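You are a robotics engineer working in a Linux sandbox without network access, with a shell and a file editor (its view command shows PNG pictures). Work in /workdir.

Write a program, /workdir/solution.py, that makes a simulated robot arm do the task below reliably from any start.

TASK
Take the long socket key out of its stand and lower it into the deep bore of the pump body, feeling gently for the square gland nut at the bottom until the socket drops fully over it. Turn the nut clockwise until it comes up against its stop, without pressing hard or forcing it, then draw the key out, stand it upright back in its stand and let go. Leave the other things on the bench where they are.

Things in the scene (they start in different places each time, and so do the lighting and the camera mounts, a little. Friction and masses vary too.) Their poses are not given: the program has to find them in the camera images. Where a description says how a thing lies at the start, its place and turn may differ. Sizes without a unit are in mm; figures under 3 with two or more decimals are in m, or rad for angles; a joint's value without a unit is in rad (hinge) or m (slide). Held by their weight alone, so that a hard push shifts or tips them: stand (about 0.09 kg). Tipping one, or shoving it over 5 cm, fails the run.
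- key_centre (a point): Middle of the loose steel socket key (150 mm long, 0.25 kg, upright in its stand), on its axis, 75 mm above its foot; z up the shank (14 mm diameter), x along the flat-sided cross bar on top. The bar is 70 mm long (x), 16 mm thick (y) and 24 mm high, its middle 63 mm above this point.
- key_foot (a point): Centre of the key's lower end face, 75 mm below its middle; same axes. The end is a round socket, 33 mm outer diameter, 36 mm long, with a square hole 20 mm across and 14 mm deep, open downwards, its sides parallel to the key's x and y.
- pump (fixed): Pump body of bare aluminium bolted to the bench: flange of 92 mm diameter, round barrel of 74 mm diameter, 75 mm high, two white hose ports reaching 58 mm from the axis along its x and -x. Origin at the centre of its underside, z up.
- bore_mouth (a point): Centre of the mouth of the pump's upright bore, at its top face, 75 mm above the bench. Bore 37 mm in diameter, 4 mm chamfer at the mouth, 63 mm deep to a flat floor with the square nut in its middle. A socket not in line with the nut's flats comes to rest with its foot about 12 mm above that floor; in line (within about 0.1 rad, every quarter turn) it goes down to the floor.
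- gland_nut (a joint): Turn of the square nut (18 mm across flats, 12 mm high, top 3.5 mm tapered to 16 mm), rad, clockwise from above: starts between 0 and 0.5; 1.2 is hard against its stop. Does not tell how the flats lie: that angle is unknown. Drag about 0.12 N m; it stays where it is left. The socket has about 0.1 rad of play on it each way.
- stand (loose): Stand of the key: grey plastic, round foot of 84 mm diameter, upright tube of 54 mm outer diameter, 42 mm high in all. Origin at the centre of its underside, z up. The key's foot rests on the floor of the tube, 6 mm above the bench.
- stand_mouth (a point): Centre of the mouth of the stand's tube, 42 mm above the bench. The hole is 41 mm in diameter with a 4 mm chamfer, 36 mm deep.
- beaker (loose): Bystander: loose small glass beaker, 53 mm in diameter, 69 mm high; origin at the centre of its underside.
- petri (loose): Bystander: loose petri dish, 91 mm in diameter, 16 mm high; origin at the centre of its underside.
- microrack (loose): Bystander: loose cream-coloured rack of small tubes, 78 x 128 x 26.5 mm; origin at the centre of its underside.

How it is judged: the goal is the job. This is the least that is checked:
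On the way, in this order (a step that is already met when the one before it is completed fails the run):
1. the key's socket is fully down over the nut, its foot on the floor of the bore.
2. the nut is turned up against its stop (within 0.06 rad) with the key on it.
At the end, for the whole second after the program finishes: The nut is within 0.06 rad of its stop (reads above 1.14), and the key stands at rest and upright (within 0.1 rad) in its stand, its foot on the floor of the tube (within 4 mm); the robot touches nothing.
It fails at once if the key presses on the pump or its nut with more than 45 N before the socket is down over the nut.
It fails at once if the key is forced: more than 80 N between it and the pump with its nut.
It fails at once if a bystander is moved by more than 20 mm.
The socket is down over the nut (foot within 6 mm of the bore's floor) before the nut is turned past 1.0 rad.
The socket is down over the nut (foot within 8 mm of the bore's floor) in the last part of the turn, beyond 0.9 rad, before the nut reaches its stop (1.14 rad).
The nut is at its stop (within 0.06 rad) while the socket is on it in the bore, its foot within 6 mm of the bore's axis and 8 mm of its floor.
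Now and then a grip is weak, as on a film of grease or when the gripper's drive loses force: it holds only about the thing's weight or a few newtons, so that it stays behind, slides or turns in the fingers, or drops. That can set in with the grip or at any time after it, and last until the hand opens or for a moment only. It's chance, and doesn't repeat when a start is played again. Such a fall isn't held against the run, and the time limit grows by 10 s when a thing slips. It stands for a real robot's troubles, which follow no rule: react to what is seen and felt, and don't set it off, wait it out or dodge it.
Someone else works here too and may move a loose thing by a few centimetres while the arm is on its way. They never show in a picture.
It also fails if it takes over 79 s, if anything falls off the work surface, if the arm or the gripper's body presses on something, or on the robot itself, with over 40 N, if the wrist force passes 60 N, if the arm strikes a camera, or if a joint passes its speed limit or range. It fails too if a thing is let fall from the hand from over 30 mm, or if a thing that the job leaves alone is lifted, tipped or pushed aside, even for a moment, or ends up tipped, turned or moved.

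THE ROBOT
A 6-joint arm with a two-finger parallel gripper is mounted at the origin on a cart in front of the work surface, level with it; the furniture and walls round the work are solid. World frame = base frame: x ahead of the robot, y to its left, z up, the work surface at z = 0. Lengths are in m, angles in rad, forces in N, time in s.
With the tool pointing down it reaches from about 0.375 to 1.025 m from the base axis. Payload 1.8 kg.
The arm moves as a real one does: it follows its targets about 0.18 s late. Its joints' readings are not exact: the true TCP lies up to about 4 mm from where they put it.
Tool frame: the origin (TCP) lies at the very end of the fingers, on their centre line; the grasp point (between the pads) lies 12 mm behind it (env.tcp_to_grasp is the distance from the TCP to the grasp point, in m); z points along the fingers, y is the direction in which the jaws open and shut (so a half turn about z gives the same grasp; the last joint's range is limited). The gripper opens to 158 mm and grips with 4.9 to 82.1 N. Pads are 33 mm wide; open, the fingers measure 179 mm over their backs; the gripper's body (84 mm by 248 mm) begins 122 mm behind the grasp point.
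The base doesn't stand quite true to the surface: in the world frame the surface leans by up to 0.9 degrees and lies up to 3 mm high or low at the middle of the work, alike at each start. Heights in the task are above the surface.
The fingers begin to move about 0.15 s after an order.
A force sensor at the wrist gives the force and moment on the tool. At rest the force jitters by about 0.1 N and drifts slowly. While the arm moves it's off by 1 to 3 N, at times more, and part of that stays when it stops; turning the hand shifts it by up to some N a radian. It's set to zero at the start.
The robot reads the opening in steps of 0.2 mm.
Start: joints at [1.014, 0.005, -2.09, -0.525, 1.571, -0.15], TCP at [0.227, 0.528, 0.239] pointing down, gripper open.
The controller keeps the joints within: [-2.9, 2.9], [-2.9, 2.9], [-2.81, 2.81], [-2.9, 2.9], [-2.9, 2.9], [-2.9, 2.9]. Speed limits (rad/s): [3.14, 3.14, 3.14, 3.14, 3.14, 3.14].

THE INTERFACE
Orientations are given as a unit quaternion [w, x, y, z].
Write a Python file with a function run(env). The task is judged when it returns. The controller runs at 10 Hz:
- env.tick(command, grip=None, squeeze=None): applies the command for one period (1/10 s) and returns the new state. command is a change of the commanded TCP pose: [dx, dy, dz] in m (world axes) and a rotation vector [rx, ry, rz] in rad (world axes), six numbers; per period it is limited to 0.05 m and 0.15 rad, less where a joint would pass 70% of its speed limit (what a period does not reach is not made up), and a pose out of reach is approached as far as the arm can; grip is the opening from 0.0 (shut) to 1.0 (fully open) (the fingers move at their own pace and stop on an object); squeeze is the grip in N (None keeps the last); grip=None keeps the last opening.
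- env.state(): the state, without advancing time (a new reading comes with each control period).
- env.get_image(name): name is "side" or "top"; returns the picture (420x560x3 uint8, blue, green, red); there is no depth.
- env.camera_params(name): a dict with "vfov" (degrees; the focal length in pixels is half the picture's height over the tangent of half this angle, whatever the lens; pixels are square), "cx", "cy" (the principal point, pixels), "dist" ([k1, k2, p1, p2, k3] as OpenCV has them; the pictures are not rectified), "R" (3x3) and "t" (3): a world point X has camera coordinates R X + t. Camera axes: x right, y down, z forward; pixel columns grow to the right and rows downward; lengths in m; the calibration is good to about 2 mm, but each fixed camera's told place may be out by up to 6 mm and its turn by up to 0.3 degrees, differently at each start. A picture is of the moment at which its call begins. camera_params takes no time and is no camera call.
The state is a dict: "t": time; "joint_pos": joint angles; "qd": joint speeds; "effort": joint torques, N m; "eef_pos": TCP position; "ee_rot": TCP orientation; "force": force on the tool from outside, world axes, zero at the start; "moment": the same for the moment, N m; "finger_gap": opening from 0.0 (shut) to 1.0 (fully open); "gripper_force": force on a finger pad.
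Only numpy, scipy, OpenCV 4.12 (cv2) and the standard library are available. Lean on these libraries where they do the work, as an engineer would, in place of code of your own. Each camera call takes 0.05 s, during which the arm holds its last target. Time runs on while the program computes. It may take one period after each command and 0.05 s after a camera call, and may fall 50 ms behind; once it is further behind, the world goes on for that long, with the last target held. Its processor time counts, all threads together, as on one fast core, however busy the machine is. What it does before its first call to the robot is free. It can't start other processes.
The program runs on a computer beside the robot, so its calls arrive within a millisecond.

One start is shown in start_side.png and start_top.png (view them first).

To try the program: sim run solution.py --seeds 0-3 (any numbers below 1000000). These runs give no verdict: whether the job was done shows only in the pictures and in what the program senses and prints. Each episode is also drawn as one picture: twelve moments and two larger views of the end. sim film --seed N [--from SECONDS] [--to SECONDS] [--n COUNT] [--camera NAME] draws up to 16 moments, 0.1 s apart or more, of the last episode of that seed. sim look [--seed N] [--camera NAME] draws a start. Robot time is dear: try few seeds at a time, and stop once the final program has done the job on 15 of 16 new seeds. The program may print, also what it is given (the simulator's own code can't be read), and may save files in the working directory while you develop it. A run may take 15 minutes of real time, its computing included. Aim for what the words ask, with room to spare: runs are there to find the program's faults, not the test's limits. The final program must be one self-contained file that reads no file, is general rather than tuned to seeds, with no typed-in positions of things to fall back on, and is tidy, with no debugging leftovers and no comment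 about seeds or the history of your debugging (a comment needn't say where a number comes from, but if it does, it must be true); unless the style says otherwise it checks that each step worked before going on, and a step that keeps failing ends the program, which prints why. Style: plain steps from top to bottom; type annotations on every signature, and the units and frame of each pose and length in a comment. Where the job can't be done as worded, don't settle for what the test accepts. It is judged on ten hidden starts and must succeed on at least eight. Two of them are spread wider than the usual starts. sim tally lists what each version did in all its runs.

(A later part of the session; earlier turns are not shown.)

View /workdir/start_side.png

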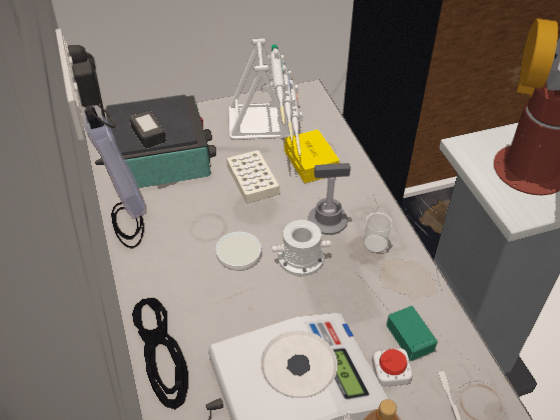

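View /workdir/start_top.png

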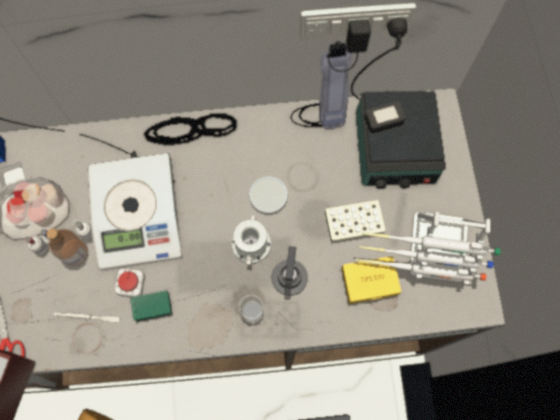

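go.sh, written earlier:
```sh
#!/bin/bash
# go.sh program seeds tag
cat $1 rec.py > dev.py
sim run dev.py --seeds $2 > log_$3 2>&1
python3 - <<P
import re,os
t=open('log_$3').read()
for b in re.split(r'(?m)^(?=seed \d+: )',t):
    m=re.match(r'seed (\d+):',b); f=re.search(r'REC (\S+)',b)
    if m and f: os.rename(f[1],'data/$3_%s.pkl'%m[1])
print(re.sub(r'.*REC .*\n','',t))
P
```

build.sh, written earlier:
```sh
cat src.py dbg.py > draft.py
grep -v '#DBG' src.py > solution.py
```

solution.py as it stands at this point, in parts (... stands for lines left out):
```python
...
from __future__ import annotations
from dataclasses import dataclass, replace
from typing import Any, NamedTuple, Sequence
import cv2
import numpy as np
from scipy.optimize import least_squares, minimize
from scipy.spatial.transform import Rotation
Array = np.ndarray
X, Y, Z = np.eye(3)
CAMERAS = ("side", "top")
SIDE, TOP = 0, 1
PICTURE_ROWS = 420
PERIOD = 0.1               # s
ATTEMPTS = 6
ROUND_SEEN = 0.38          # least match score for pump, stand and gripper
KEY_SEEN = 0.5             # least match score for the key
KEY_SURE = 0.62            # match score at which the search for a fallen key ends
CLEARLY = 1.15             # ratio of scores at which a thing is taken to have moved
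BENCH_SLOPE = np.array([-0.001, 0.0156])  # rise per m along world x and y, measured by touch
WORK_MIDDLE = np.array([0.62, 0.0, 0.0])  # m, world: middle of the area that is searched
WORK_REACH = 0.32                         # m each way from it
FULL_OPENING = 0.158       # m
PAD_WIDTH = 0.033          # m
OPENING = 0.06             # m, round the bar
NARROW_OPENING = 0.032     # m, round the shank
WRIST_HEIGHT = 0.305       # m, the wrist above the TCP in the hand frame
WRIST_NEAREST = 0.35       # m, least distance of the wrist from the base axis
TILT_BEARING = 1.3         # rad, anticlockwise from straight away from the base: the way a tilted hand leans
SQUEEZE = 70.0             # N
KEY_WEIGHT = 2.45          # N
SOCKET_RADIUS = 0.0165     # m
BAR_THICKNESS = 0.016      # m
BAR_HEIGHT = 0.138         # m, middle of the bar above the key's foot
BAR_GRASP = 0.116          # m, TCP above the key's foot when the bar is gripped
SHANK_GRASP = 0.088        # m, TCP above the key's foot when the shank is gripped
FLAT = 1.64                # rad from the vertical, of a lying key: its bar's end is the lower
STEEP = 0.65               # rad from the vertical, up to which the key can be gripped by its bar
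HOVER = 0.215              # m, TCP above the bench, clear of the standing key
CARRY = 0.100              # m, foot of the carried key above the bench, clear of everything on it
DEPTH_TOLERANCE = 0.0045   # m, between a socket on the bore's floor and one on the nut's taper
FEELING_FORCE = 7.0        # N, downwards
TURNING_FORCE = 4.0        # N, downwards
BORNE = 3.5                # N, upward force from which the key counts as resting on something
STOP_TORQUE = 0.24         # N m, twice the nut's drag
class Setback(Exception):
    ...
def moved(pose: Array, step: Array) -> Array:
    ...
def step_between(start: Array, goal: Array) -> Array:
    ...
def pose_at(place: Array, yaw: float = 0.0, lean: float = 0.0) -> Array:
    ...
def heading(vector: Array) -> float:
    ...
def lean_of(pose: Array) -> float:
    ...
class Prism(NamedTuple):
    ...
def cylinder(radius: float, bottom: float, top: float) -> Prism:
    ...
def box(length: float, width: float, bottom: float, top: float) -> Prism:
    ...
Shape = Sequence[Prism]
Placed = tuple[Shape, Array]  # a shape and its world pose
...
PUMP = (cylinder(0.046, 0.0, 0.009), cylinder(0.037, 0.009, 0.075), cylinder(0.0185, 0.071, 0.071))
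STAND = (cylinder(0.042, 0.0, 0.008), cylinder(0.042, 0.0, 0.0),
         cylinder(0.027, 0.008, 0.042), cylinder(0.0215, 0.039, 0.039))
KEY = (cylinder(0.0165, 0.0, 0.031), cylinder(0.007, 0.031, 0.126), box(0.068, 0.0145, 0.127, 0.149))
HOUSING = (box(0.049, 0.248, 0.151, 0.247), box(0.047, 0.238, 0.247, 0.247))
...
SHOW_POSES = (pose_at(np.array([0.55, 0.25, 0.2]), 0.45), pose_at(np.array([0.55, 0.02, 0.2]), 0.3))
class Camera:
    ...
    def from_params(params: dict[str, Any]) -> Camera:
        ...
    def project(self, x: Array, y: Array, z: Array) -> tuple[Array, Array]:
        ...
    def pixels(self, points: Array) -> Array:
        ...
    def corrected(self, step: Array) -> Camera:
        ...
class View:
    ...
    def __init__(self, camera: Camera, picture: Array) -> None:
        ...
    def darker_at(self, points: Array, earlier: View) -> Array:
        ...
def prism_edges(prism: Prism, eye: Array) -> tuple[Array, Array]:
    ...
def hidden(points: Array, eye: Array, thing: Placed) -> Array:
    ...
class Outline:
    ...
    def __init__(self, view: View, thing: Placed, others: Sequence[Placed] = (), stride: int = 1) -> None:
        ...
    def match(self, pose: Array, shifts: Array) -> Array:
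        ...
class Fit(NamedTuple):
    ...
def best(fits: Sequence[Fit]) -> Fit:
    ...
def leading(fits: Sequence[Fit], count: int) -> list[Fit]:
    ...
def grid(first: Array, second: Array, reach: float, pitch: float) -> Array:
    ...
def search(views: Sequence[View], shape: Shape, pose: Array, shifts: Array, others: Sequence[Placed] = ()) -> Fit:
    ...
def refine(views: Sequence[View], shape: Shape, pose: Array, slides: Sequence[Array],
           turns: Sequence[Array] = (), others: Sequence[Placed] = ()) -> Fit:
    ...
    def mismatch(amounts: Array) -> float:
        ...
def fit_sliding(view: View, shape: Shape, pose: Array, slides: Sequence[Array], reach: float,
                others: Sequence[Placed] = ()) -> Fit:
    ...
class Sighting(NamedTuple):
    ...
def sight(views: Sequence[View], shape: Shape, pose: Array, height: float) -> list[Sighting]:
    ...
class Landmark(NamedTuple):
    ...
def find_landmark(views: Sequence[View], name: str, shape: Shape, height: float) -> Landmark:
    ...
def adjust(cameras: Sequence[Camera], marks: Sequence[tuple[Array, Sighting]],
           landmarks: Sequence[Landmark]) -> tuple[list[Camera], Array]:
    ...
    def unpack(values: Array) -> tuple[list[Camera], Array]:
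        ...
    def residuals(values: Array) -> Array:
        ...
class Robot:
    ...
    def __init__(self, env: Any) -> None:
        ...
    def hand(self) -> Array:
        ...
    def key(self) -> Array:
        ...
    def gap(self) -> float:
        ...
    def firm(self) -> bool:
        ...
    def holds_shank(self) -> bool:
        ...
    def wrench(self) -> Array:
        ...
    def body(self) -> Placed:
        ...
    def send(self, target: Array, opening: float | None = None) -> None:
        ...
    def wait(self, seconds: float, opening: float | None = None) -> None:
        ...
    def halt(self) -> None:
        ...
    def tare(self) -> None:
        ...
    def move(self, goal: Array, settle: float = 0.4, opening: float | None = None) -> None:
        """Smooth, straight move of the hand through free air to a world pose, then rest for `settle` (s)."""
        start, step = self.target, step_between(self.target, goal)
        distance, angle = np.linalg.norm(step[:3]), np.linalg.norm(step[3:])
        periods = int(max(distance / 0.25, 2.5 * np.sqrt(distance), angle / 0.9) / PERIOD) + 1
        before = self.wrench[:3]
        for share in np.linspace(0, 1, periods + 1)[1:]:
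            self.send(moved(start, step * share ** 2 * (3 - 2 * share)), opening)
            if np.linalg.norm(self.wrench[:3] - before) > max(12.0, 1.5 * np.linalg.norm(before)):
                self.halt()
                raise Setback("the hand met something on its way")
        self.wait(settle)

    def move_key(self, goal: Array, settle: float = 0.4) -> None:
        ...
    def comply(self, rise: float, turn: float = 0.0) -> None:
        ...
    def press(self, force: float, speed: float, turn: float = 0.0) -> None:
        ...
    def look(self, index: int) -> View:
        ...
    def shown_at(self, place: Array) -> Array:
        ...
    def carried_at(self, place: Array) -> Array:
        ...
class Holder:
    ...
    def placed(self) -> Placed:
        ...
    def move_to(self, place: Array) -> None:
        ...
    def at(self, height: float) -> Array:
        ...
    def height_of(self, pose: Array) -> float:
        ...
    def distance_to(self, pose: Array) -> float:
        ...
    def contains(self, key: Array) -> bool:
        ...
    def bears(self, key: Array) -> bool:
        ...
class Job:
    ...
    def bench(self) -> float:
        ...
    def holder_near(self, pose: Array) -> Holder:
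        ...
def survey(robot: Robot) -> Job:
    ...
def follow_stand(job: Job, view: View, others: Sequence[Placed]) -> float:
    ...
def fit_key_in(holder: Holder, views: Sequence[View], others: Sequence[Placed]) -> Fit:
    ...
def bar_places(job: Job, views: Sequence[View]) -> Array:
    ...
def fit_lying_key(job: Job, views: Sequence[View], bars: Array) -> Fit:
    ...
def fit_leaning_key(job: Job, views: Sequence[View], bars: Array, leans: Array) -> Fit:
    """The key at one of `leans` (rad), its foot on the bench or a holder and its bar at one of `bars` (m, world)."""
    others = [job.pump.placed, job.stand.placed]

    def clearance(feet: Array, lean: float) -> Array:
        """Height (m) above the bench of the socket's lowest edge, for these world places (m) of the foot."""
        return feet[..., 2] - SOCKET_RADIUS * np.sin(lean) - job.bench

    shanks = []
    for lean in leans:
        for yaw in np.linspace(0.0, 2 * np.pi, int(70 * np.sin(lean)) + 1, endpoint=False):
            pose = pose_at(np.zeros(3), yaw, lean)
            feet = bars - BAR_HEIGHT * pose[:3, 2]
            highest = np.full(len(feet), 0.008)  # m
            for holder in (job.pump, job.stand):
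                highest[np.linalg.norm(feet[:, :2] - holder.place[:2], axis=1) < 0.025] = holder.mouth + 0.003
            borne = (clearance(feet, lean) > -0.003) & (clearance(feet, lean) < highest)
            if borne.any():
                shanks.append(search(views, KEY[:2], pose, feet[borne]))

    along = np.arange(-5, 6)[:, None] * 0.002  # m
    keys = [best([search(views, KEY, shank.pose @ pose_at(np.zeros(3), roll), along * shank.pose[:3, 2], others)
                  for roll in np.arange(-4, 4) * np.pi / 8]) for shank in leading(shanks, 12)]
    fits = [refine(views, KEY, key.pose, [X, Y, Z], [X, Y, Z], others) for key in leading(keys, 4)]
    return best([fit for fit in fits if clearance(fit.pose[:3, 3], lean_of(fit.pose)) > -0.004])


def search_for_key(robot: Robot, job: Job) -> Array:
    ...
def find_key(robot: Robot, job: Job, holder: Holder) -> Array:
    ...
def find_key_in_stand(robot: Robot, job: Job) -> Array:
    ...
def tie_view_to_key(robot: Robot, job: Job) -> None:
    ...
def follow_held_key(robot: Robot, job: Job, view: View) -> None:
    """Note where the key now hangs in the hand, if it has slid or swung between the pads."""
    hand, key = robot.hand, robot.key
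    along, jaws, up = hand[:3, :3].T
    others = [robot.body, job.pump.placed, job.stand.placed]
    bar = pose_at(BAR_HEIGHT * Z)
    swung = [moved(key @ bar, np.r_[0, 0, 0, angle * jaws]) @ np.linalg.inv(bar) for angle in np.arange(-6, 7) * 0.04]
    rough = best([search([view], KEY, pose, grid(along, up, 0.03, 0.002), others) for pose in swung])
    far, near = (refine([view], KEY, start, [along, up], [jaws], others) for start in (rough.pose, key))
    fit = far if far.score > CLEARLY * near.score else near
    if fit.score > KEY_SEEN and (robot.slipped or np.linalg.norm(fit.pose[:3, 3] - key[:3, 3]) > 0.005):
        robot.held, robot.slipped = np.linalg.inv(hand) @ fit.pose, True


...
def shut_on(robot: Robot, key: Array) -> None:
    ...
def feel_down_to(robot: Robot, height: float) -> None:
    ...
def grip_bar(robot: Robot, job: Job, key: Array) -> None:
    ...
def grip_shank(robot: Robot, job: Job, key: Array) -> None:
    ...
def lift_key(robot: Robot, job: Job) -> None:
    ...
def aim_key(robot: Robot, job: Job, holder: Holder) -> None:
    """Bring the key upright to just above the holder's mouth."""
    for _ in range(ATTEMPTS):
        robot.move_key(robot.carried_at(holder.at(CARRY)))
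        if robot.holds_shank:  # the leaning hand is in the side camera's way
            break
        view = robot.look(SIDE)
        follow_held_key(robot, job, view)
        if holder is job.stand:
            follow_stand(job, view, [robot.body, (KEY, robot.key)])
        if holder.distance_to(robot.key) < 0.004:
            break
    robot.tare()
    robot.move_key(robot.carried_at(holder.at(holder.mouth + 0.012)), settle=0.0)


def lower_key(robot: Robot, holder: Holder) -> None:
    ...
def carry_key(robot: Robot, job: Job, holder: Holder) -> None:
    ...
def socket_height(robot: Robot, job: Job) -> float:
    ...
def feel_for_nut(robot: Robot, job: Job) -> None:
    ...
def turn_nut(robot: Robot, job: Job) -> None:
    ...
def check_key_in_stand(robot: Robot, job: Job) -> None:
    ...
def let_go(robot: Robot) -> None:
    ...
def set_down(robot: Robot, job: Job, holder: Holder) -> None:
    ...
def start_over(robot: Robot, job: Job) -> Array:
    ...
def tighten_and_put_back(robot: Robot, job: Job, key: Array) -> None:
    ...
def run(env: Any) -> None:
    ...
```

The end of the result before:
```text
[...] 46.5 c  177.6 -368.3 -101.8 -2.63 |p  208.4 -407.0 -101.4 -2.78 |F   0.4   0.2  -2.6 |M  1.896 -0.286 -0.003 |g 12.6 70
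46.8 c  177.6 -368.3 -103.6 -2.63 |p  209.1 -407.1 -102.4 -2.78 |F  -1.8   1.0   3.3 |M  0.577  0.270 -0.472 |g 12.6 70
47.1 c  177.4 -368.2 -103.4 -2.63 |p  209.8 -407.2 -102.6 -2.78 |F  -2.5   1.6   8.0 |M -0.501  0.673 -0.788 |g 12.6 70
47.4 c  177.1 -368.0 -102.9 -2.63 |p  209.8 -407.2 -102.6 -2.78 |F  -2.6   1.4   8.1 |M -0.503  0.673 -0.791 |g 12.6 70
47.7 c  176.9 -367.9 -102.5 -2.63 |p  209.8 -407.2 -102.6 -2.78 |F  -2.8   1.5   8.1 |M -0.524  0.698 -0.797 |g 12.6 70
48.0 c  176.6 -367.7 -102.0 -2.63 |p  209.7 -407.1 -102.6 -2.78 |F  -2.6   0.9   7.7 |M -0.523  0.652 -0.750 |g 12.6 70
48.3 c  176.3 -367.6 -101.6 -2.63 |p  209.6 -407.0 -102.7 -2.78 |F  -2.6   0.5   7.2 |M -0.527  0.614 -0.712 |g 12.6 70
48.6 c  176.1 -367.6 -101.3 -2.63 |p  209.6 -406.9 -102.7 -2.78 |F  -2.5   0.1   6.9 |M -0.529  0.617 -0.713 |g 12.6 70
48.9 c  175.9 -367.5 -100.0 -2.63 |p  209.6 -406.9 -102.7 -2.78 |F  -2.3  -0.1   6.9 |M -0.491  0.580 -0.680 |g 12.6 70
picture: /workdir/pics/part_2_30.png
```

```bash
cd /workdir && python3 - <<'E'
exec(open('ed.py').read())
rep('''        before = self.wrench[:3]
''','''        limit = np.linalg.norm(self.wrench[:3]) + 11.0  # N
''')
rep('''np.linalg.norm(self.wrench[:3] - before) > max(12.0, 1.5 * np.linalg.norm(before)):''','''np.linalg.norm(self.wrench[:3]) > limit:''')
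rep('''    bar = pose_at(BAR_HEIGHT * Z)
    swung = [moved(key @ bar, np.r_[0, 0, 0, angle * jaws]) @ np.linalg.inv(bar) for angle in np.arange(-6, 7) * 0.04]
''','''    pads = hand @ pose_at(0.012 * Z)
    swung = [pads @ pose_at(np.zeros(3), lean=angle) @ np.linalg.inv(pads) @ key for angle in np.arange(-8, 9) * 0.04]
''')
rep('''        if robot.holds_shank:  # the leaning hand is in the side camera's way
            break
        view = robot.look(SIDE)
        follow_held_key(robot, job, view)
        if holder is job.stand:
''','''        view = robot.look(TOP if robot.holds_shank else SIDE)  # a leaning hand is in the side camera's way
        follow_held_key(robot, job, view)
        if holder is job.stand:
''')
save()
E
sh build.sh; awk 'length>120' solution.py
(cat draft.py; echo 'DROP_AT=1;DROP_SPREAD=7'; cat inject.py) > drop.py
./go.sh drop.py 30,33 d4 | grep -v '\[\['
```

```text
seed 30: stopped at 79.00 s: out of time (79.0 s, 2.48 s of it while the program computed)
  peaks (forces smoothed over 0.04 s; joint_speed as a share of its limit): {'wrist_N': 11.4, 'joint_speed': 0.54}
  printed:
      5.0 survey 4 [428.97  66.54  -0.08] [562.41 214.41   2.1 ]
          stand 0.55 [ 0.43 -0.69]
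      6.8 key stand 0.88 [-0.45 -1.9   6.  ] 0.14
          stand 0.54 [0.13 0.71]
     11.7 tie 0.71 [-0.47  0.97]
    DROP 12.4667
    12.9 s: the key is gone from the fingers
     15.4 key bore 0.18 [ 5.21  1.6  12.  ] -1.54
          stand 0.65 [4.57 3.35]
          1052 134 [0.13, 0.13, 0.08, 0.14, 0.15, 0.1, 0.12, 0.21, 0.13, 0.05, 0.08, 0.2] [(0.28, 0.34, 0.0024), (0.26, 0.34, 0.0099), (0.23, 0.76, 0.0138), (0.19, 0.62, 0.0097)]
          1052 691 [0.47, 0.63, 0.5, 0.49, 0.45, 0.58, 0.47, 0.33, 0.39, 0.35, 0.34, 0.4] [(0.77, 1.39, 0.0136), (0.77, 1.38, 0.0146), (0.73, 1.39, 0.0143), (0.7, 1.29, 0.013)]
     17.9 fallen 0.77 [512.81 163.35  14.62] 1.38 1.34
     32.2 hold 0.74 0.74 False [ 7.97  3.91 23.33]
          stand 0.89 [-0.97 -2.61]
     36.6 in stand [ 0.68 -0.4  14.84]
          stand 0.53 [0.86 2.68]
     40.9 key stand 0.88 [ 2.09 -3.16  6.  ] -1.48
          stand 0.57 [ 0.38 -0.31]
     48.2 tie 0.77 [0.92 0.31]
     49.9 hold 0.74 0.74 False [-0.54  0.4  -0.94]
     55.8 in bore [ 0.47 -0.55 24.33]
     59.8 seated [-0.37 -0.67 12.32] 0.52 0
     67.1 stop 1.08 [-5.75 -0.54  3.99 -0.15  2.26  0.37] [-0.84  1.64 12.58]
     71.4 hold 0.79 0.79 False [-0.13  0.45  1.38]
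          stand 0.63 [0.03 0.87]
     76.7 in stand [ 0.74 -0.06  6.16]
          stand 0.6 [-0.03 -0.84]
seed 33: ran (61.18 s, 14.83 s of it while the program computed)
  peaks (forces smoothed over 0.04 s; joint_speed as a share of its limit): {'wrist_N': 5.28, 'joint_speed': 0.35}
  printed:
      5.0 survey 4 [621.16 119.71  -0.12] [474.31  55.6   -0.97]
          stand 0.92 [0.39 0.47]
      6.4 key stand 1.05 [-0.26 -1.95  6.  ] -0.31
          stand 0.97 [-0.05  0.04]
     12.1 tie 0.92 [-1.31 -0.04]
    DROP 12.5583
    13.0 s: the key is gone from the fingers
     15.5 key bore 0.1 [ 2.44  0.79 12.  ] -0.87
          stand 0.8 [3.65 3.61]
          5030 174 [0.3, 0.25, 0.22, 0.29, 0.17, 0.25, 0.3, 0.15, 0.29, 0.28, 0.31, 0.13] [(0.47, 0.48, 0.0081), (0.62, 0.34, -0.0203), (0.39, 0.29, -0.0018), (0.44, 0.3, 0.0066)]
          5030 691 [0.29, 0.22, 0.34, 0.27, 0.23, 0.25, 0.29, 0.11, 0.22, 0.29, 0.31, 0.23] [(0.42, 1.1, 0.0581), (0.36, 1.04, 0.0506), (0.35, 1.62, 0.0157), (0.35, 1.68, 0.0185)]
     18.2 fallen 0.47 [624.98 152.97   8.13] 0.48 -2.62
    18.2 s: the key is not to be seen
          stand 0.8 [0. 0.]
     25.0 key stand 0.12 [ 4.36 -1.67  6.  ] -0.04
          stand 0.8 [3.71 3.62]
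          5035 174 [0.3, 0.25, 0.17, 0.25, 0.27, 0.18, 0.28, 0.3, 0.28, 0.12, 0.31, 0.21] [(0.46, 0.5, 0.0103), (0.43, 0.33, -0.0053), (0.38, 0.25, -0.0039), (0.41, 0.54, 0.0129)]
          5035 691 [0.35, 0.18, 0.27, 0.12, 0.25, 0.23, 0.29, 0.29, 0.25, 0.25, 0.22, 0.31] [(0.4, 1.06, 0.0577), (0.37, 1.03, 0.0509), (0.36, 1.54, 0.0043), (0.41, 0.76, 0.0098)]
     27.6 fallen 0.46 [626.12 154.78  10.31] 0.5 -2.61
    27.6 s: the key is not to be seen
          stand 0.8 [-0.14 -0.03]
     33.3 key stand 0.13 [ 3.99 -2.42  6.  ] -0.06
          stand 0.8 [3.77 3.61]
          5030 174 [0.3, 0.22, 0.25, 0.25, 0.18, 0.18, 0.29, 0.31, 0.21, 0.11, 0.31, 0.28] [(0.46, 0.52, 0.0121), (0.39, 0.3, -0.0148), (0.39, 0.27, -0.004), (0.47, 0.53, 0.0123)]
          5030 691 [0.29, 0.34, 0.23, 0.12, 0.27, 0.25, 0.23, 0.29, 0.29, 0.22, 0.23, 0.31] [(0.4, 1.04, 0.0571), (0.35, 1.12, 0.0563), (0.36, 1.69, 0.0192), (0.35, 1.6, 0.0126)]
     35.9 fallen 0.47 [627.93 154.28  12.27] 0.53 -2.62
    35.9 s: the key is not to be seen
          stand 0.8 [-0.18 -0.11]
     43.2 key stand 0.12 [ 4.21 -1.25  6.  ] -0.04
          stand 0.8 [3.65 3.61]
          5023 174 [0.3, 0.25, 0.24, 0.29, 0.25, 0.31, 0.17, 0.28, 0.28, 0.1, 0.12, 0.21] [(0.42, 0.33, -0.005), (0.39, 0.28, -0.0026), (0.46, 0.23, -0.0012), (0.39, 0.52, 0.0107)]
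          5023 691 [0.18, 0.34, 0.27, 0.26, 0.24, 0.26, 0.29, 0.24, 0.29, 0.12, 0.22, 0.25] [(0.42, 1.05, 0.0597), (0.36, 1.6, 0.0121), (0.4, 0.76, 0.0105), (0.3, 0.93, 0.0169)]
     45.9 fallen 0.42 [475.95  67.84  59.71] 1.05 0.53
    45.9 s: the key is not to be seen
          stand 0.8 [0.1  0.09]
     52.9 key stand 0.13 [ 4.23 -2.18  6.  ] -0.05
          stand 0.8 [3.73 3.66]
          5043 174 [0.3, 0.22, 0.18, 0.25, 0.22, 0.28, 0.17, 0.3, 0.28, 0.12, 0.13, 0.31] [(0.45, 0.53, 0.0145), (0.4, 0.27, -0.0023), (0.56, 0.43, -0.0124), (0.47, 0.48, 0.0064)]
          5043 691 [0.34, 0.23, 0.25, 0.27, 0.24, 0.12, 0.29, 0.29, 0.26, 0.25, 0.22, 0.31] [(0.4, 1.06, 0.0579), (0.4, 1.03, 0.0532), (0.35, 1.6, 0.0124), (0.37, 0.77, 0.0111)]
     55.5 fallen 0.47 [624.57 151.63   6.38] 0.48 -2.63
    55.5 s: the key is not to be seen
    Giving up: the 6 setbacks above were too many.
seed 30 drawn, picture: /workdir/pics/film_60_30.png
seed 33 drawn, picture: /workdir/pics/film_60_33.png
2 run
```

View /workdir/pics/film_60_33.png

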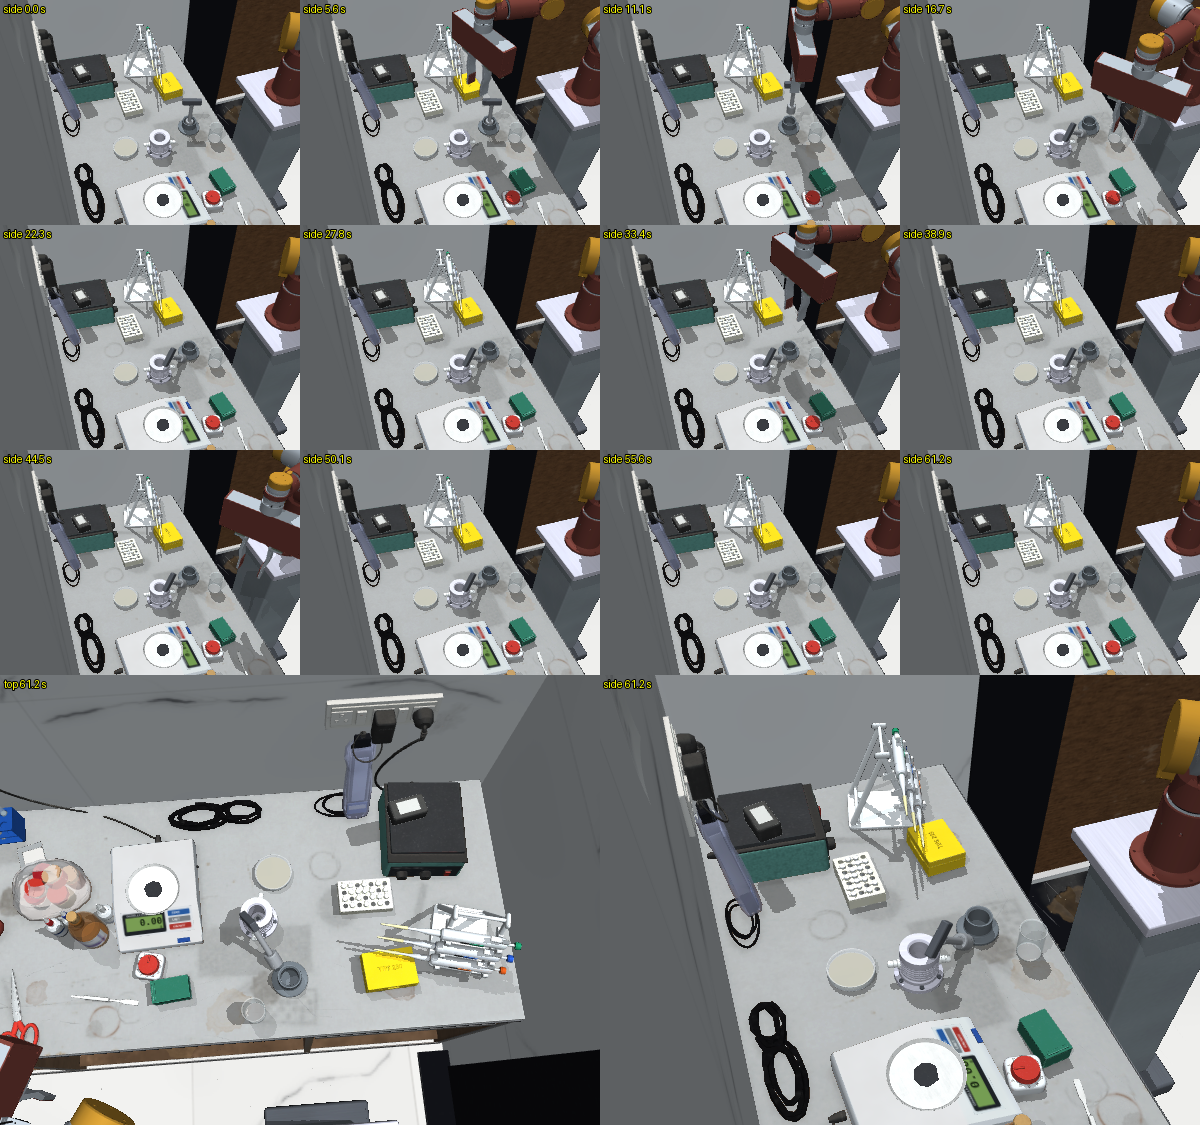

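```bash
cd /workdir && cat replay.py rec.py dbg.py | head -120
```

```text
import pickle,sys,numpy as np,cv2
import draft as D
from draft import *
class Env:
    def __init__(s,name):
        s.d=pickle.load(open('data/%s.pkl'%name,'rb')); s.i=0; s.j=0; s.st=s.d['imgs'][0][1]
    def state(s): return s.st
    def camera_params(s,n): return s.d['p'][n]
    def tick(s,c,grip=None,squeeze=None): s.st=s.d['ticks'][s.i]; s.i+=1; return s.st
    def get_image(s,n): s.j+=1; s.im=s.d['imgs'][s.j-1][2]; return s.im
    def seek(s,robot,t,n='side'):
        s.j=min((j for j,x in enumerate(s.d['imgs']) if x[0]==n and j%2==0),key=lambda j:abs(s.d['imgs'][j][1]['t']-t)); s.st=robot.state=s.d['imgs'][s.j][1]
def draw(im,view,things,c,others=(),S=5,W=60):
    uv=view.camera.pixels(c[None])[0]; x0,y0=int(uv[0])-W,int(uv[1])-W
    big=cv2.resize(cv2.copyMakeBorder(im,200,200,200,200,0)[y0+200:y0+200+2*W,x0+200:x0+200+2*W],None,fx=S,fy=S,interpolation=cv2.INTER_CUBIC)
    for th in things:
        o=Outline(view,th,[t for t in things if t is not th]+list(others))
        for p in view.camera.pixels(o.local@th[1][:3,:3].T+th[1][:3,3]): cv2.circle(big,tuple(np.round((p-[x0,y0]+.5)*S-.5).astype(int).tolist()),1,(0,255,0),-1)
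    return big


# ---- development recorder
_run = run
def run(env):
    import pickle, os, traceback
    rec={'ticks':[],'imgs':[],'p':{n:env.camera_params(n) for n in ('side','top')}}
    class P:
        tcp_to_grasp=env.tcp_to_grasp
        def tick(s,c,grip=None,squeeze=None):
            st=env.tick(c,grip=grip,squeeze=squeeze); rec['ticks'].append(dict(st,cmd=np.array(c),grip=grip,sq=squeeze)); return st
        def state(s): return env.state()
        def camera_params(s,n): return env.camera_params(n)
        def get_image(s,n):
            st=env.state(); im=env.get_image(n); rec['imgs'].append((n,st,im)); return im
    try: _run(P())
    except Exception: print(traceback.format_exc())
    finally:
        f='data/r_%d.pkl'%int(rec['imgs'][0][2].sum()); pickle.dump(rec,open(f,'wb')); print('REC',f)

np.set_printoptions(precision=2,suppress=True,linewidth=200)
def dbg(robot, *a):
    print('%5.1f' % robot.state['t'] if robot else '     ', *[np.round(x, 2) if isinstance(x, (float, np.ndarray, np.floating)) else x for x in a])
```

```bash
cd /workdir && cat > t33.py <<'E'
from replay import *
import time
def load(name,t):
    e=Env(name); r=Robot(e); j=survey(r)
    e.seek(r,t); vs=[r.look(0)]; i0=e.im; vs.append(r.look(1)); i1=e.im
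    j.stand.move_to(find_landmark(vs,'stand',STAND,0.).place); follow_stand(j,vs[0],[])
    return r,j,vs,(i0,i1)
if __name__=='__main__':
  out=[]
  for name in ('d4_33','d3_33'):
    r,j,vs,ims=load(name,17.3)
    others=[j.pump.placed,j.stand.placed]
    fits=[]
    for lean in (.6,.7,.8,.9):
      for yaw in (.4,.6,.8):
        for roll in np.arange(4)*np.pi/4:
          p=pose_at(np.array([.515,.08,.012]),yaw,lean)@pose_at(np.zeros(3),roll)
          fits.append(search(vs,KEY,p,grid(X,Y,.03,.003),others))
    f=best([refine(vs,KEY,k.pose,[X,Y,Z],[X,Y,Z],others) for k in leading(fits,6)])
    print(f.score,f.pose[:3,3],lean_of(f.pose),heading(f.pose[:,2]),'shank',[search([v],KEY[:2],f.pose,np.zeros((1,3))).score for v in vs])
    bars=bar_places(j,vs); b=(f.pose@[0,0,BAR_HEIGHT,1])[:3]; print('bar',np.linalg.norm(bars-b,axis=1).min(), j.bench)
    out.append(np.hstack([draw(im,v,[(KEY,f.pose)],b-.04*Z,others,S=4) for im,v in zip(ims,vs)]))
  cv2.imwrite('o.png',np.vstack(out))
E
python3 t33.py | grep -v '\[\['
```

View /workdir/o.png

```text
  5.0 survey 4 [620.97 119.63  -0.3 ] [473.83  56.    -1.14]
      stand 0.39 [6.02 3.68]
0.6119632124900818 [0.51 0.09 0.01] 0.7432146671803901 0.5708446324659248 shank [0.41801196336746216, 0.2760324478149414]
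bar 0.000870260531378571 -0.0007205544791329677
  5.0 survey 4 [620.97 119.68  -0.18] [473.82  56.03  -1.03]
      stand 0.44 [5.91 3.85]
0.5999476909637451 [0.52 0.09 0.01] 0.7559204970658967 0.5882248732383019 shank [0.3514527380466461, 0.1818830668926239]
bar 0.002678320337285182 -0.0006037327894536875
```

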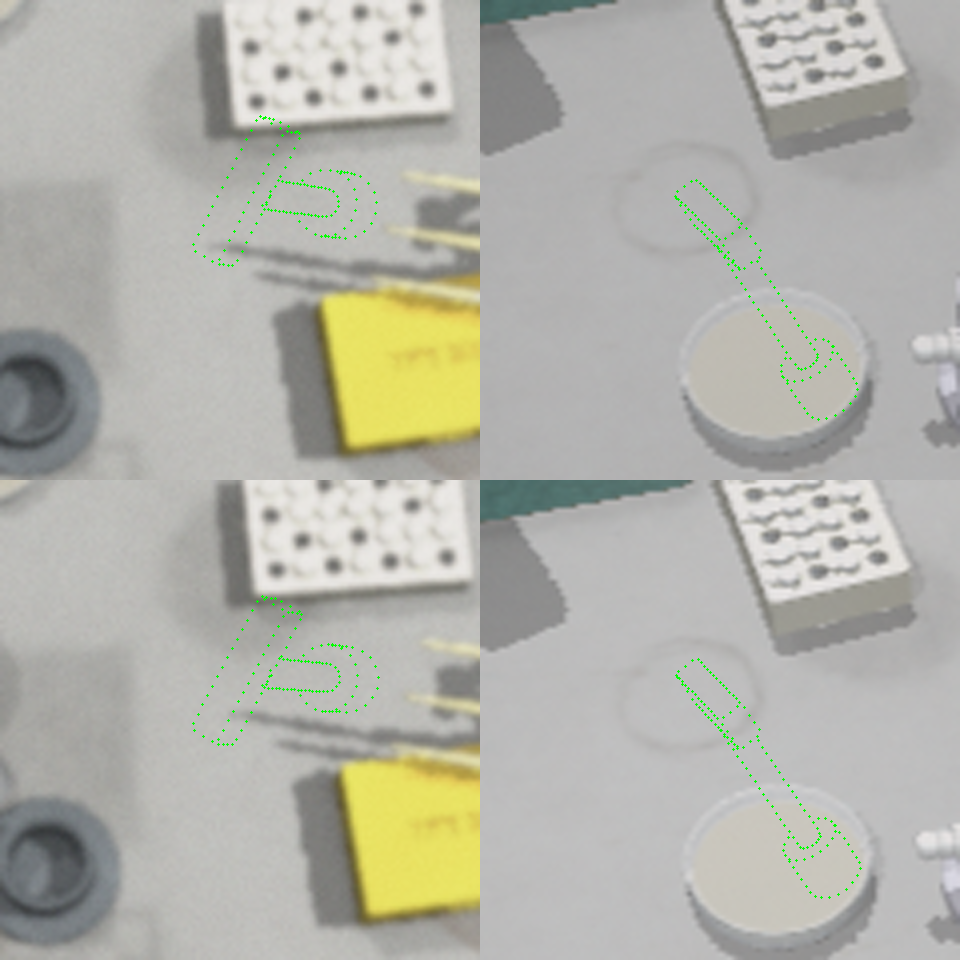

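```bash
cd /workdir && sed -i "s/e=Env(name); r=Robot(e)/e=Env(name); e.d['imgs']=e.d['imgs'][len(e.d['imgs'])%2:]; r=Robot(e)/" t33.py && python3 t33.py | grep -v '\[\['
```

View /workdir/o.png

```text
  5.0 survey 4 [621.16 119.71  -0.12] [474.31  55.6   -0.97]
      stand 0.8 [2.3  3.49]
0.7496345043182373 [0.51 0.09 0.01] 0.7434164106266199 0.5742066774091681 shank [0.4772309958934784, 0.2978817820549011]
bar 0.0010709623538043276 -0.0005458739487071365
  5.0 survey 4 [621.2  119.75  -0.02] [474.37  55.65  -0.88]
      stand 0.86 [2.66 3.79]
0.7386394739151001 [0.52 0.09 0.01] 0.736805720579401 0.5880065226953309 shank [0.4344760477542877, 0.21439974009990692]
bar 0.0024315376311221386 -0.0004491493769403385
```

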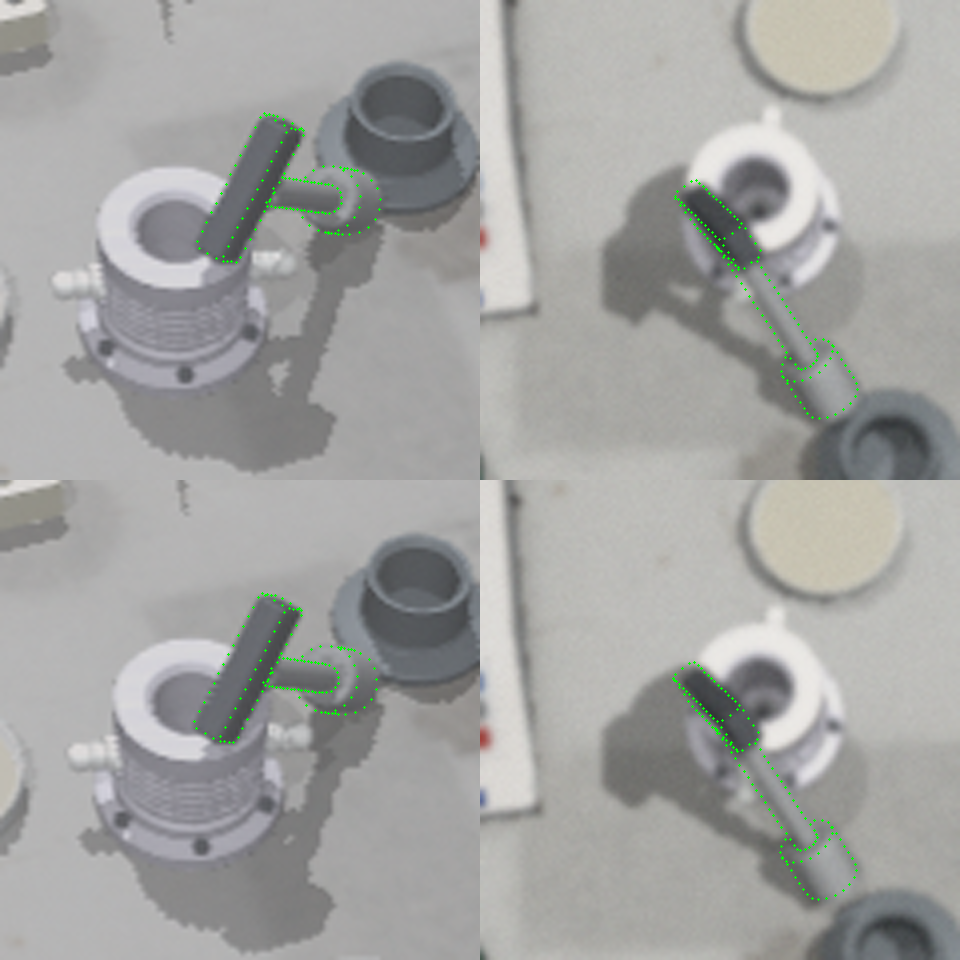

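```bash
cd /workdir && ls data | tr '\n' ' '; cat > t34.py <<'E'
from t33 import *
import glob,os,re
D.dbg=lambda *a:None
def variant(job,views,bars,leans,rolls,n1,n2,stride=1):
    others = [job.pump.placed, job.stand.placed]
    def clearance(feet, lean): return feet[..., 2] - SOCKET_RADIUS * np.sin(lean) - job.bench
    shanks=[]
    for lean in leans:
        for yaw in np.linspace(0.0, 2 * np.pi, int(70 * np.sin(lean)) + 1, endpoint=False):
            pose = pose_at(np.zeros(3), yaw, lean)
            feet = bars - BAR_HEIGHT * pose[:3, 2]
            highest = np.full(len(feet), 0.008)
            for holder in (job.pump, job.stand):
                highest[np.linalg.norm(feet[:, :2] - holder.place[:2], axis=1) < 0.025] = holder.mouth + 0.003
            borne = (clearance(feet, lean) > -0.003) & (clearance(feet, lean) < highest)
            if borne.any():
                if rolls is None: shanks.append(search(views, KEY[:2], pose, feet[borne]))
                else: shanks.append(best([search(views,KEY,pose@pose_at(np.zeros(3),r),feet[borne]) for r in rolls]))
    along = np.arange(-5, 6)[:, None] * 0.002
    keys = [best([search(views, KEY, shank.pose @ pose_at(np.zeros(3), roll), along * shank.pose[:3, 2], others)
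                  for roll in np.arange(-4, 4) * np.pi / 8]) for shank in leading(shanks, n1)]
    fits = [refine(views, KEY, key.pose, [X, Y, Z], [X, Y, Z], others) for key in leading(keys, n2)]
    return best([fit for fit in fits if clearance(fit.pose[:3, 3], lean_of(fit.pose)) > -0.004])
for name,t in (('d4_33',17.3),('d3_33',17.3),('d3_33',31.5),('d4_30',17.3)):
    r,j,vs,ims=load(name,t); bars=bar_places(j,vs)
    for a in ((None,12,4),(None,40,4),((0,),12,4),((0,np.pi/2),12,4)):
        t0=time.process_time(); fs=[variant(j,vs,bars,l,*a) for l in (np.arange(0.0, STEEP, 0.09), np.arange(FLAT, STEEP, -0.09))]
        print(name,a,[(round(f.score,2),round(lean_of(f.pose),2)) for f in fs],round(time.process_time()-t0,1))
E
OMP_NUM_THREADS=1 python3 t34.py
```

```text
a_0.pkl a_1.pkl a_2.pkl b_3.pkl b_4.pkl b_5.pkl b_6.pkl b_7.pkl b_8.pkl c_4.pkl c_6.pkl d3_30.pkl d3_33.pkl d4_30.pkl d4_33.pkl d_10.pkl d_11.pkl d_12.pkl d_13.pkl d_14.pkl d_9.pkl e_20.pkl e_21.pkl e_22.pkl e_23.pkl e_24.pkl e_25.pkl e_26.pkl e_27.pkl f_21.pkl f_23.pkl f_26.pkl g_30.pkl g_31.pkl g_32.pkl g_33.pkl p2.pkl p3_1.pkl p3_2.pkl start00.pkl start01.pkl start02.pkl start03.pkl start04.pkl start05.pkl start06.pkl start07.pkl start08.pkl start09.pkl start10.pkl start11.pkl start12.pkl start13.pkl start14.pkl start15.pkl d4_33 (None, 12, 4) [(0.5, 0.39), (0.43, 1.1)] 9.3
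d4_33 (None, 40, 4) [(0.47, 0.25), (0.72, 0.74)] 15.7
d4_33 ((0,), 12, 4) [(0.73, 0.75), (0.74, 0.75)] 14.3
d4_33 ((0, 1.5707963267948966), 12, 4) [(0.73, 0.75), (0.74, 0.75)] 22.6
d3_33 (None, 12, 4) [(0.44, 0.23), (0.4, 1.53)] 8.3
d3_33 (None, 40, 4) [(0.43, 0.34), (0.4, 1.53)] 10.9
d3_33 ((0,), 12, 4) [(0.73, 0.74), (0.74, 0.75)] 8.8
d3_33 ((0, 1.5707963267948966), 12, 4) [(0.73, 0.74), (0.74, 0.75)] 14.7
d3_33 (None, 12, 4) [(0.0, 0.0), (0.69, 1.48)] 4.0
d3_33 (None, 40, 4) [(0.0, 0.0), (0.69, 1.48)] 5.5
d3_33 ((0,), 12, 4) [(0.0, 0.0), (0.64, 1.43)] 8.4
d3_33 ((0, 1.5707963267948966), 12, 4) [(0.0, 0.0), (0.64, 1.43)] 14.5
d4_30 (None, 12, 4) [(0.36, 0.61), (0.6, 1.4)] 10.0
d4_30 (None, 40, 4) [(0.37, 0.36), (0.6, 1.4)] 13.1
d4_30 ((0,), 12, 4) [(0.29, 0.61), (0.6, 1.4)] 6.8
d4_30 ((0, 1.5707963267948966), 12, 4) [(0.29, 0.61), (0.6, 1.4)] 11.1
```

```bash
cd /workdir && grep -h 'fallen\|^seed.*: [rs]' log_d log_g; python3 - <<'E'
s=open('t34.py').read()
s=s[:s.index("for name,t in")]+'''
for name in ('d_9','d_10','d_11','d_12','d_14','g_30','g_31','g_32','g_33'):
  d=pickle.load(open('data/%s.pkl'%name,'rb')); im=d['imgs'][len(d['imgs'])%2:]
  ts=[x[1]['t'] for i,x in enumerate(im) if x[0]=='top' and i%2==0 and x[1]['t']>8]
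  for t in ts[:2]:
    r,j,vs,ims=load(name,t-.1); bars=bar_places(j,vs)
    f=fit_lying_key(j,vs,bars); print(name,t,'lying',round(f.score,2))
    if f.score>KEY_SURE: continue
    for a in ((None,12,4),((0,),12,4),((0,np.pi/2),12,4)):
        fs=[variant(j,vs,bars,l,*a) for l in (np.arange(0.0, STEEP, 0.09), np.arange(FLAT, STEEP, -0.09))]
        print('   ',a,[(round(f.score,2),round(lean_of(f.pose),2)) for f in fs])
'''
open('t35.py','w').write(s)
E
OMP_NUM_THREADS=1 python3 t35.py
```

```text
seed 14: ran (76.33 s, 0.68 s of it while the program computed)
     17.0 fallen 0.75 [645.37 148.43  13.69] 1.62 2.61
seed 30: ran (76.62 s, 0.67 s of it while the program computed)
     17.9 fallen 0.66 [511.   140.99  18.57] 1.64 1.4
seed 31: ran (76.24 s, 0.59 s of it while the program computed)
     17.4 fallen 0.75 [540.96  99.6   18.33] 1.64 0.91
seed 32: stopped at 79.00 s: out of time (79.0 s, 1.08 s of it while the program computed)
     16.8 fallen 0.81 [487.07  51.23  17.01] 1.64 1.82
     29.2 fallen 0.81 [485.39  50.94  17.  ] 1.64 1.81
seed 33: stopped at 34.61 s: the force at the wrist passed 60 N (34.61 s, 1.78 s of it while the program computed)
     18.1 fallen 0.65 [587.31  78.39  13.73] 0.56 1.23
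     29.6 fallen 0.7 [453.88 138.87  17.08] 1.64 -0.83
d_9 18.75 lying 0.66
d_10 17.45 lying 0.8
d_11 18.9583 lying 0.76
d_12 18.3 lying 0.78
d_14 17.075 lying 0.79
g_30 17.9583 lying 0.66
g_31 17.5417 lying 0.75
g_32 16.8583 lying 0.81
g_32 29.2833 lying 0.8
g_33 18.2417 lying 0.37
    (None, 12, 4) [(0.65, 0.56), (0.39, 1.09)]
    ((0,), 12, 4) [(0.71, 0.77), (0.72, 0.75)]
    ((0, 1.5707963267948966), 12, 4) [(0.71, 0.77), (0.72, 0.75)]
g_33 29.7 lying 0.7
```

```bash
cd /workdir && python3 - <<'E'
exec(open('ed.py').read())
rep('''    shanks = []
    for lean in leans:''','''    rough = []
    for lean in leans:''')
rep('''                shanks.append(search(views, KEY[:2], pose, feet[borne]))
''','''                rough.append(best([search(views, KEY, pose @ pose_at(np.zeros(3), roll), feet[borne])
                                   for roll in (0.0, np.pi / 2)]))
''')
rep('''    keys = [best([search(views, KEY, shank.pose @ pose_at(np.zeros(3), roll), along * shank.pose[:3, 2], others)
                  for roll in np.arange(-4, 4) * np.pi / 8]) for shank in leading(shanks, 12)]
''','''    keys = [best([search(views, KEY, fit.pose @ pose_at(np.zeros(3), roll), along * fit.pose[:3, 2], others)
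                  for roll in np.arange(-4, 4) * np.pi / 8]) for fit in leading(rough, 12)]
''')
rep("len(bars), len(shanks),","len(bars), len(rough),")
save()
E
sh build.sh; awk 'length>120' solution.py
(cat draft.py; echo 'DROP_AT=1;DROP_SPREAD=7'; cat inject.py) > drop.py
./go.sh drop.py 33 d5 | grep -v '\[\['
```

```text
seed 33: ran (78.73 s, 0.58 s of it while the program computed)
  peaks (forces smoothed over 0.04 s; joint_speed as a share of its limit): {'wrist_N': 13.52, 'joint_speed': 0.57}
  printed:
      5.0 survey 4 [621.18 119.69  -0.07] [474.33  55.59  -0.92]
          stand 0.92 [0.31 0.24]
      6.4 key stand 1.06 [-0.25 -1.85  6.  ] -0.31
          stand 0.97 [0.1  0.26]
     12.1 tie 0.92 [-1.22  0.07]
    DROP 12.5667
    13.0 s: the key is gone from the fingers
     15.5 key bore 0.18 [-5.84  4.1  12.  ] 0.05
          stand 0.89 [3.96 4.07]
     18.2 fallen 0.66 [476.29 112.12  17.05] 1.64 0.94
     29.4 hold 0.48 0.13 False [  -7.41  -14.65 -346.32]
          stand 0.89 [-1.3  -0.45]
     34.9 in stand [ 0.07 -0.41  5.32]
          stand 0.9 [1.11 0.12]
     39.5 key stand 1.02 [ 1.07 -1.03  6.  ] -0.16
          stand 0.94 [-0.11  0.05]
     44.8 tie 0.99 [-0.43  0.04]
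     46.3 hold 0.91 0.91 False [-1.17  1.07 22.87]
     52.6 in bore [ 0.71 -0.35 23.28]
     55.9 seated [ 0.63 -0.83 11.92] 0.37 0
     65.5 stop 1.36 [ 0.4   3.38  9.07  1.28 -0.05  0.39] [-2.8  -1.63 11.91]
     69.7 hold 1.0 1.0 False [-1.44  0.33 21.35]
          stand 0.99 [0.34 0.19]
     75.1 in stand [ 0.46 -0.49  6.04]
          stand 0.97 [-0.23 -0.2 ]
          stand 0.91 [0. 0.]
     77.3 key stand 1.02 [ 0.76 -0.77  6.  ] 0.29
    Done: the nut is at its stop and the key is back in its stand.
seed 33 drawn, picture: /workdir/pics/film_61_33.png
1 run
```

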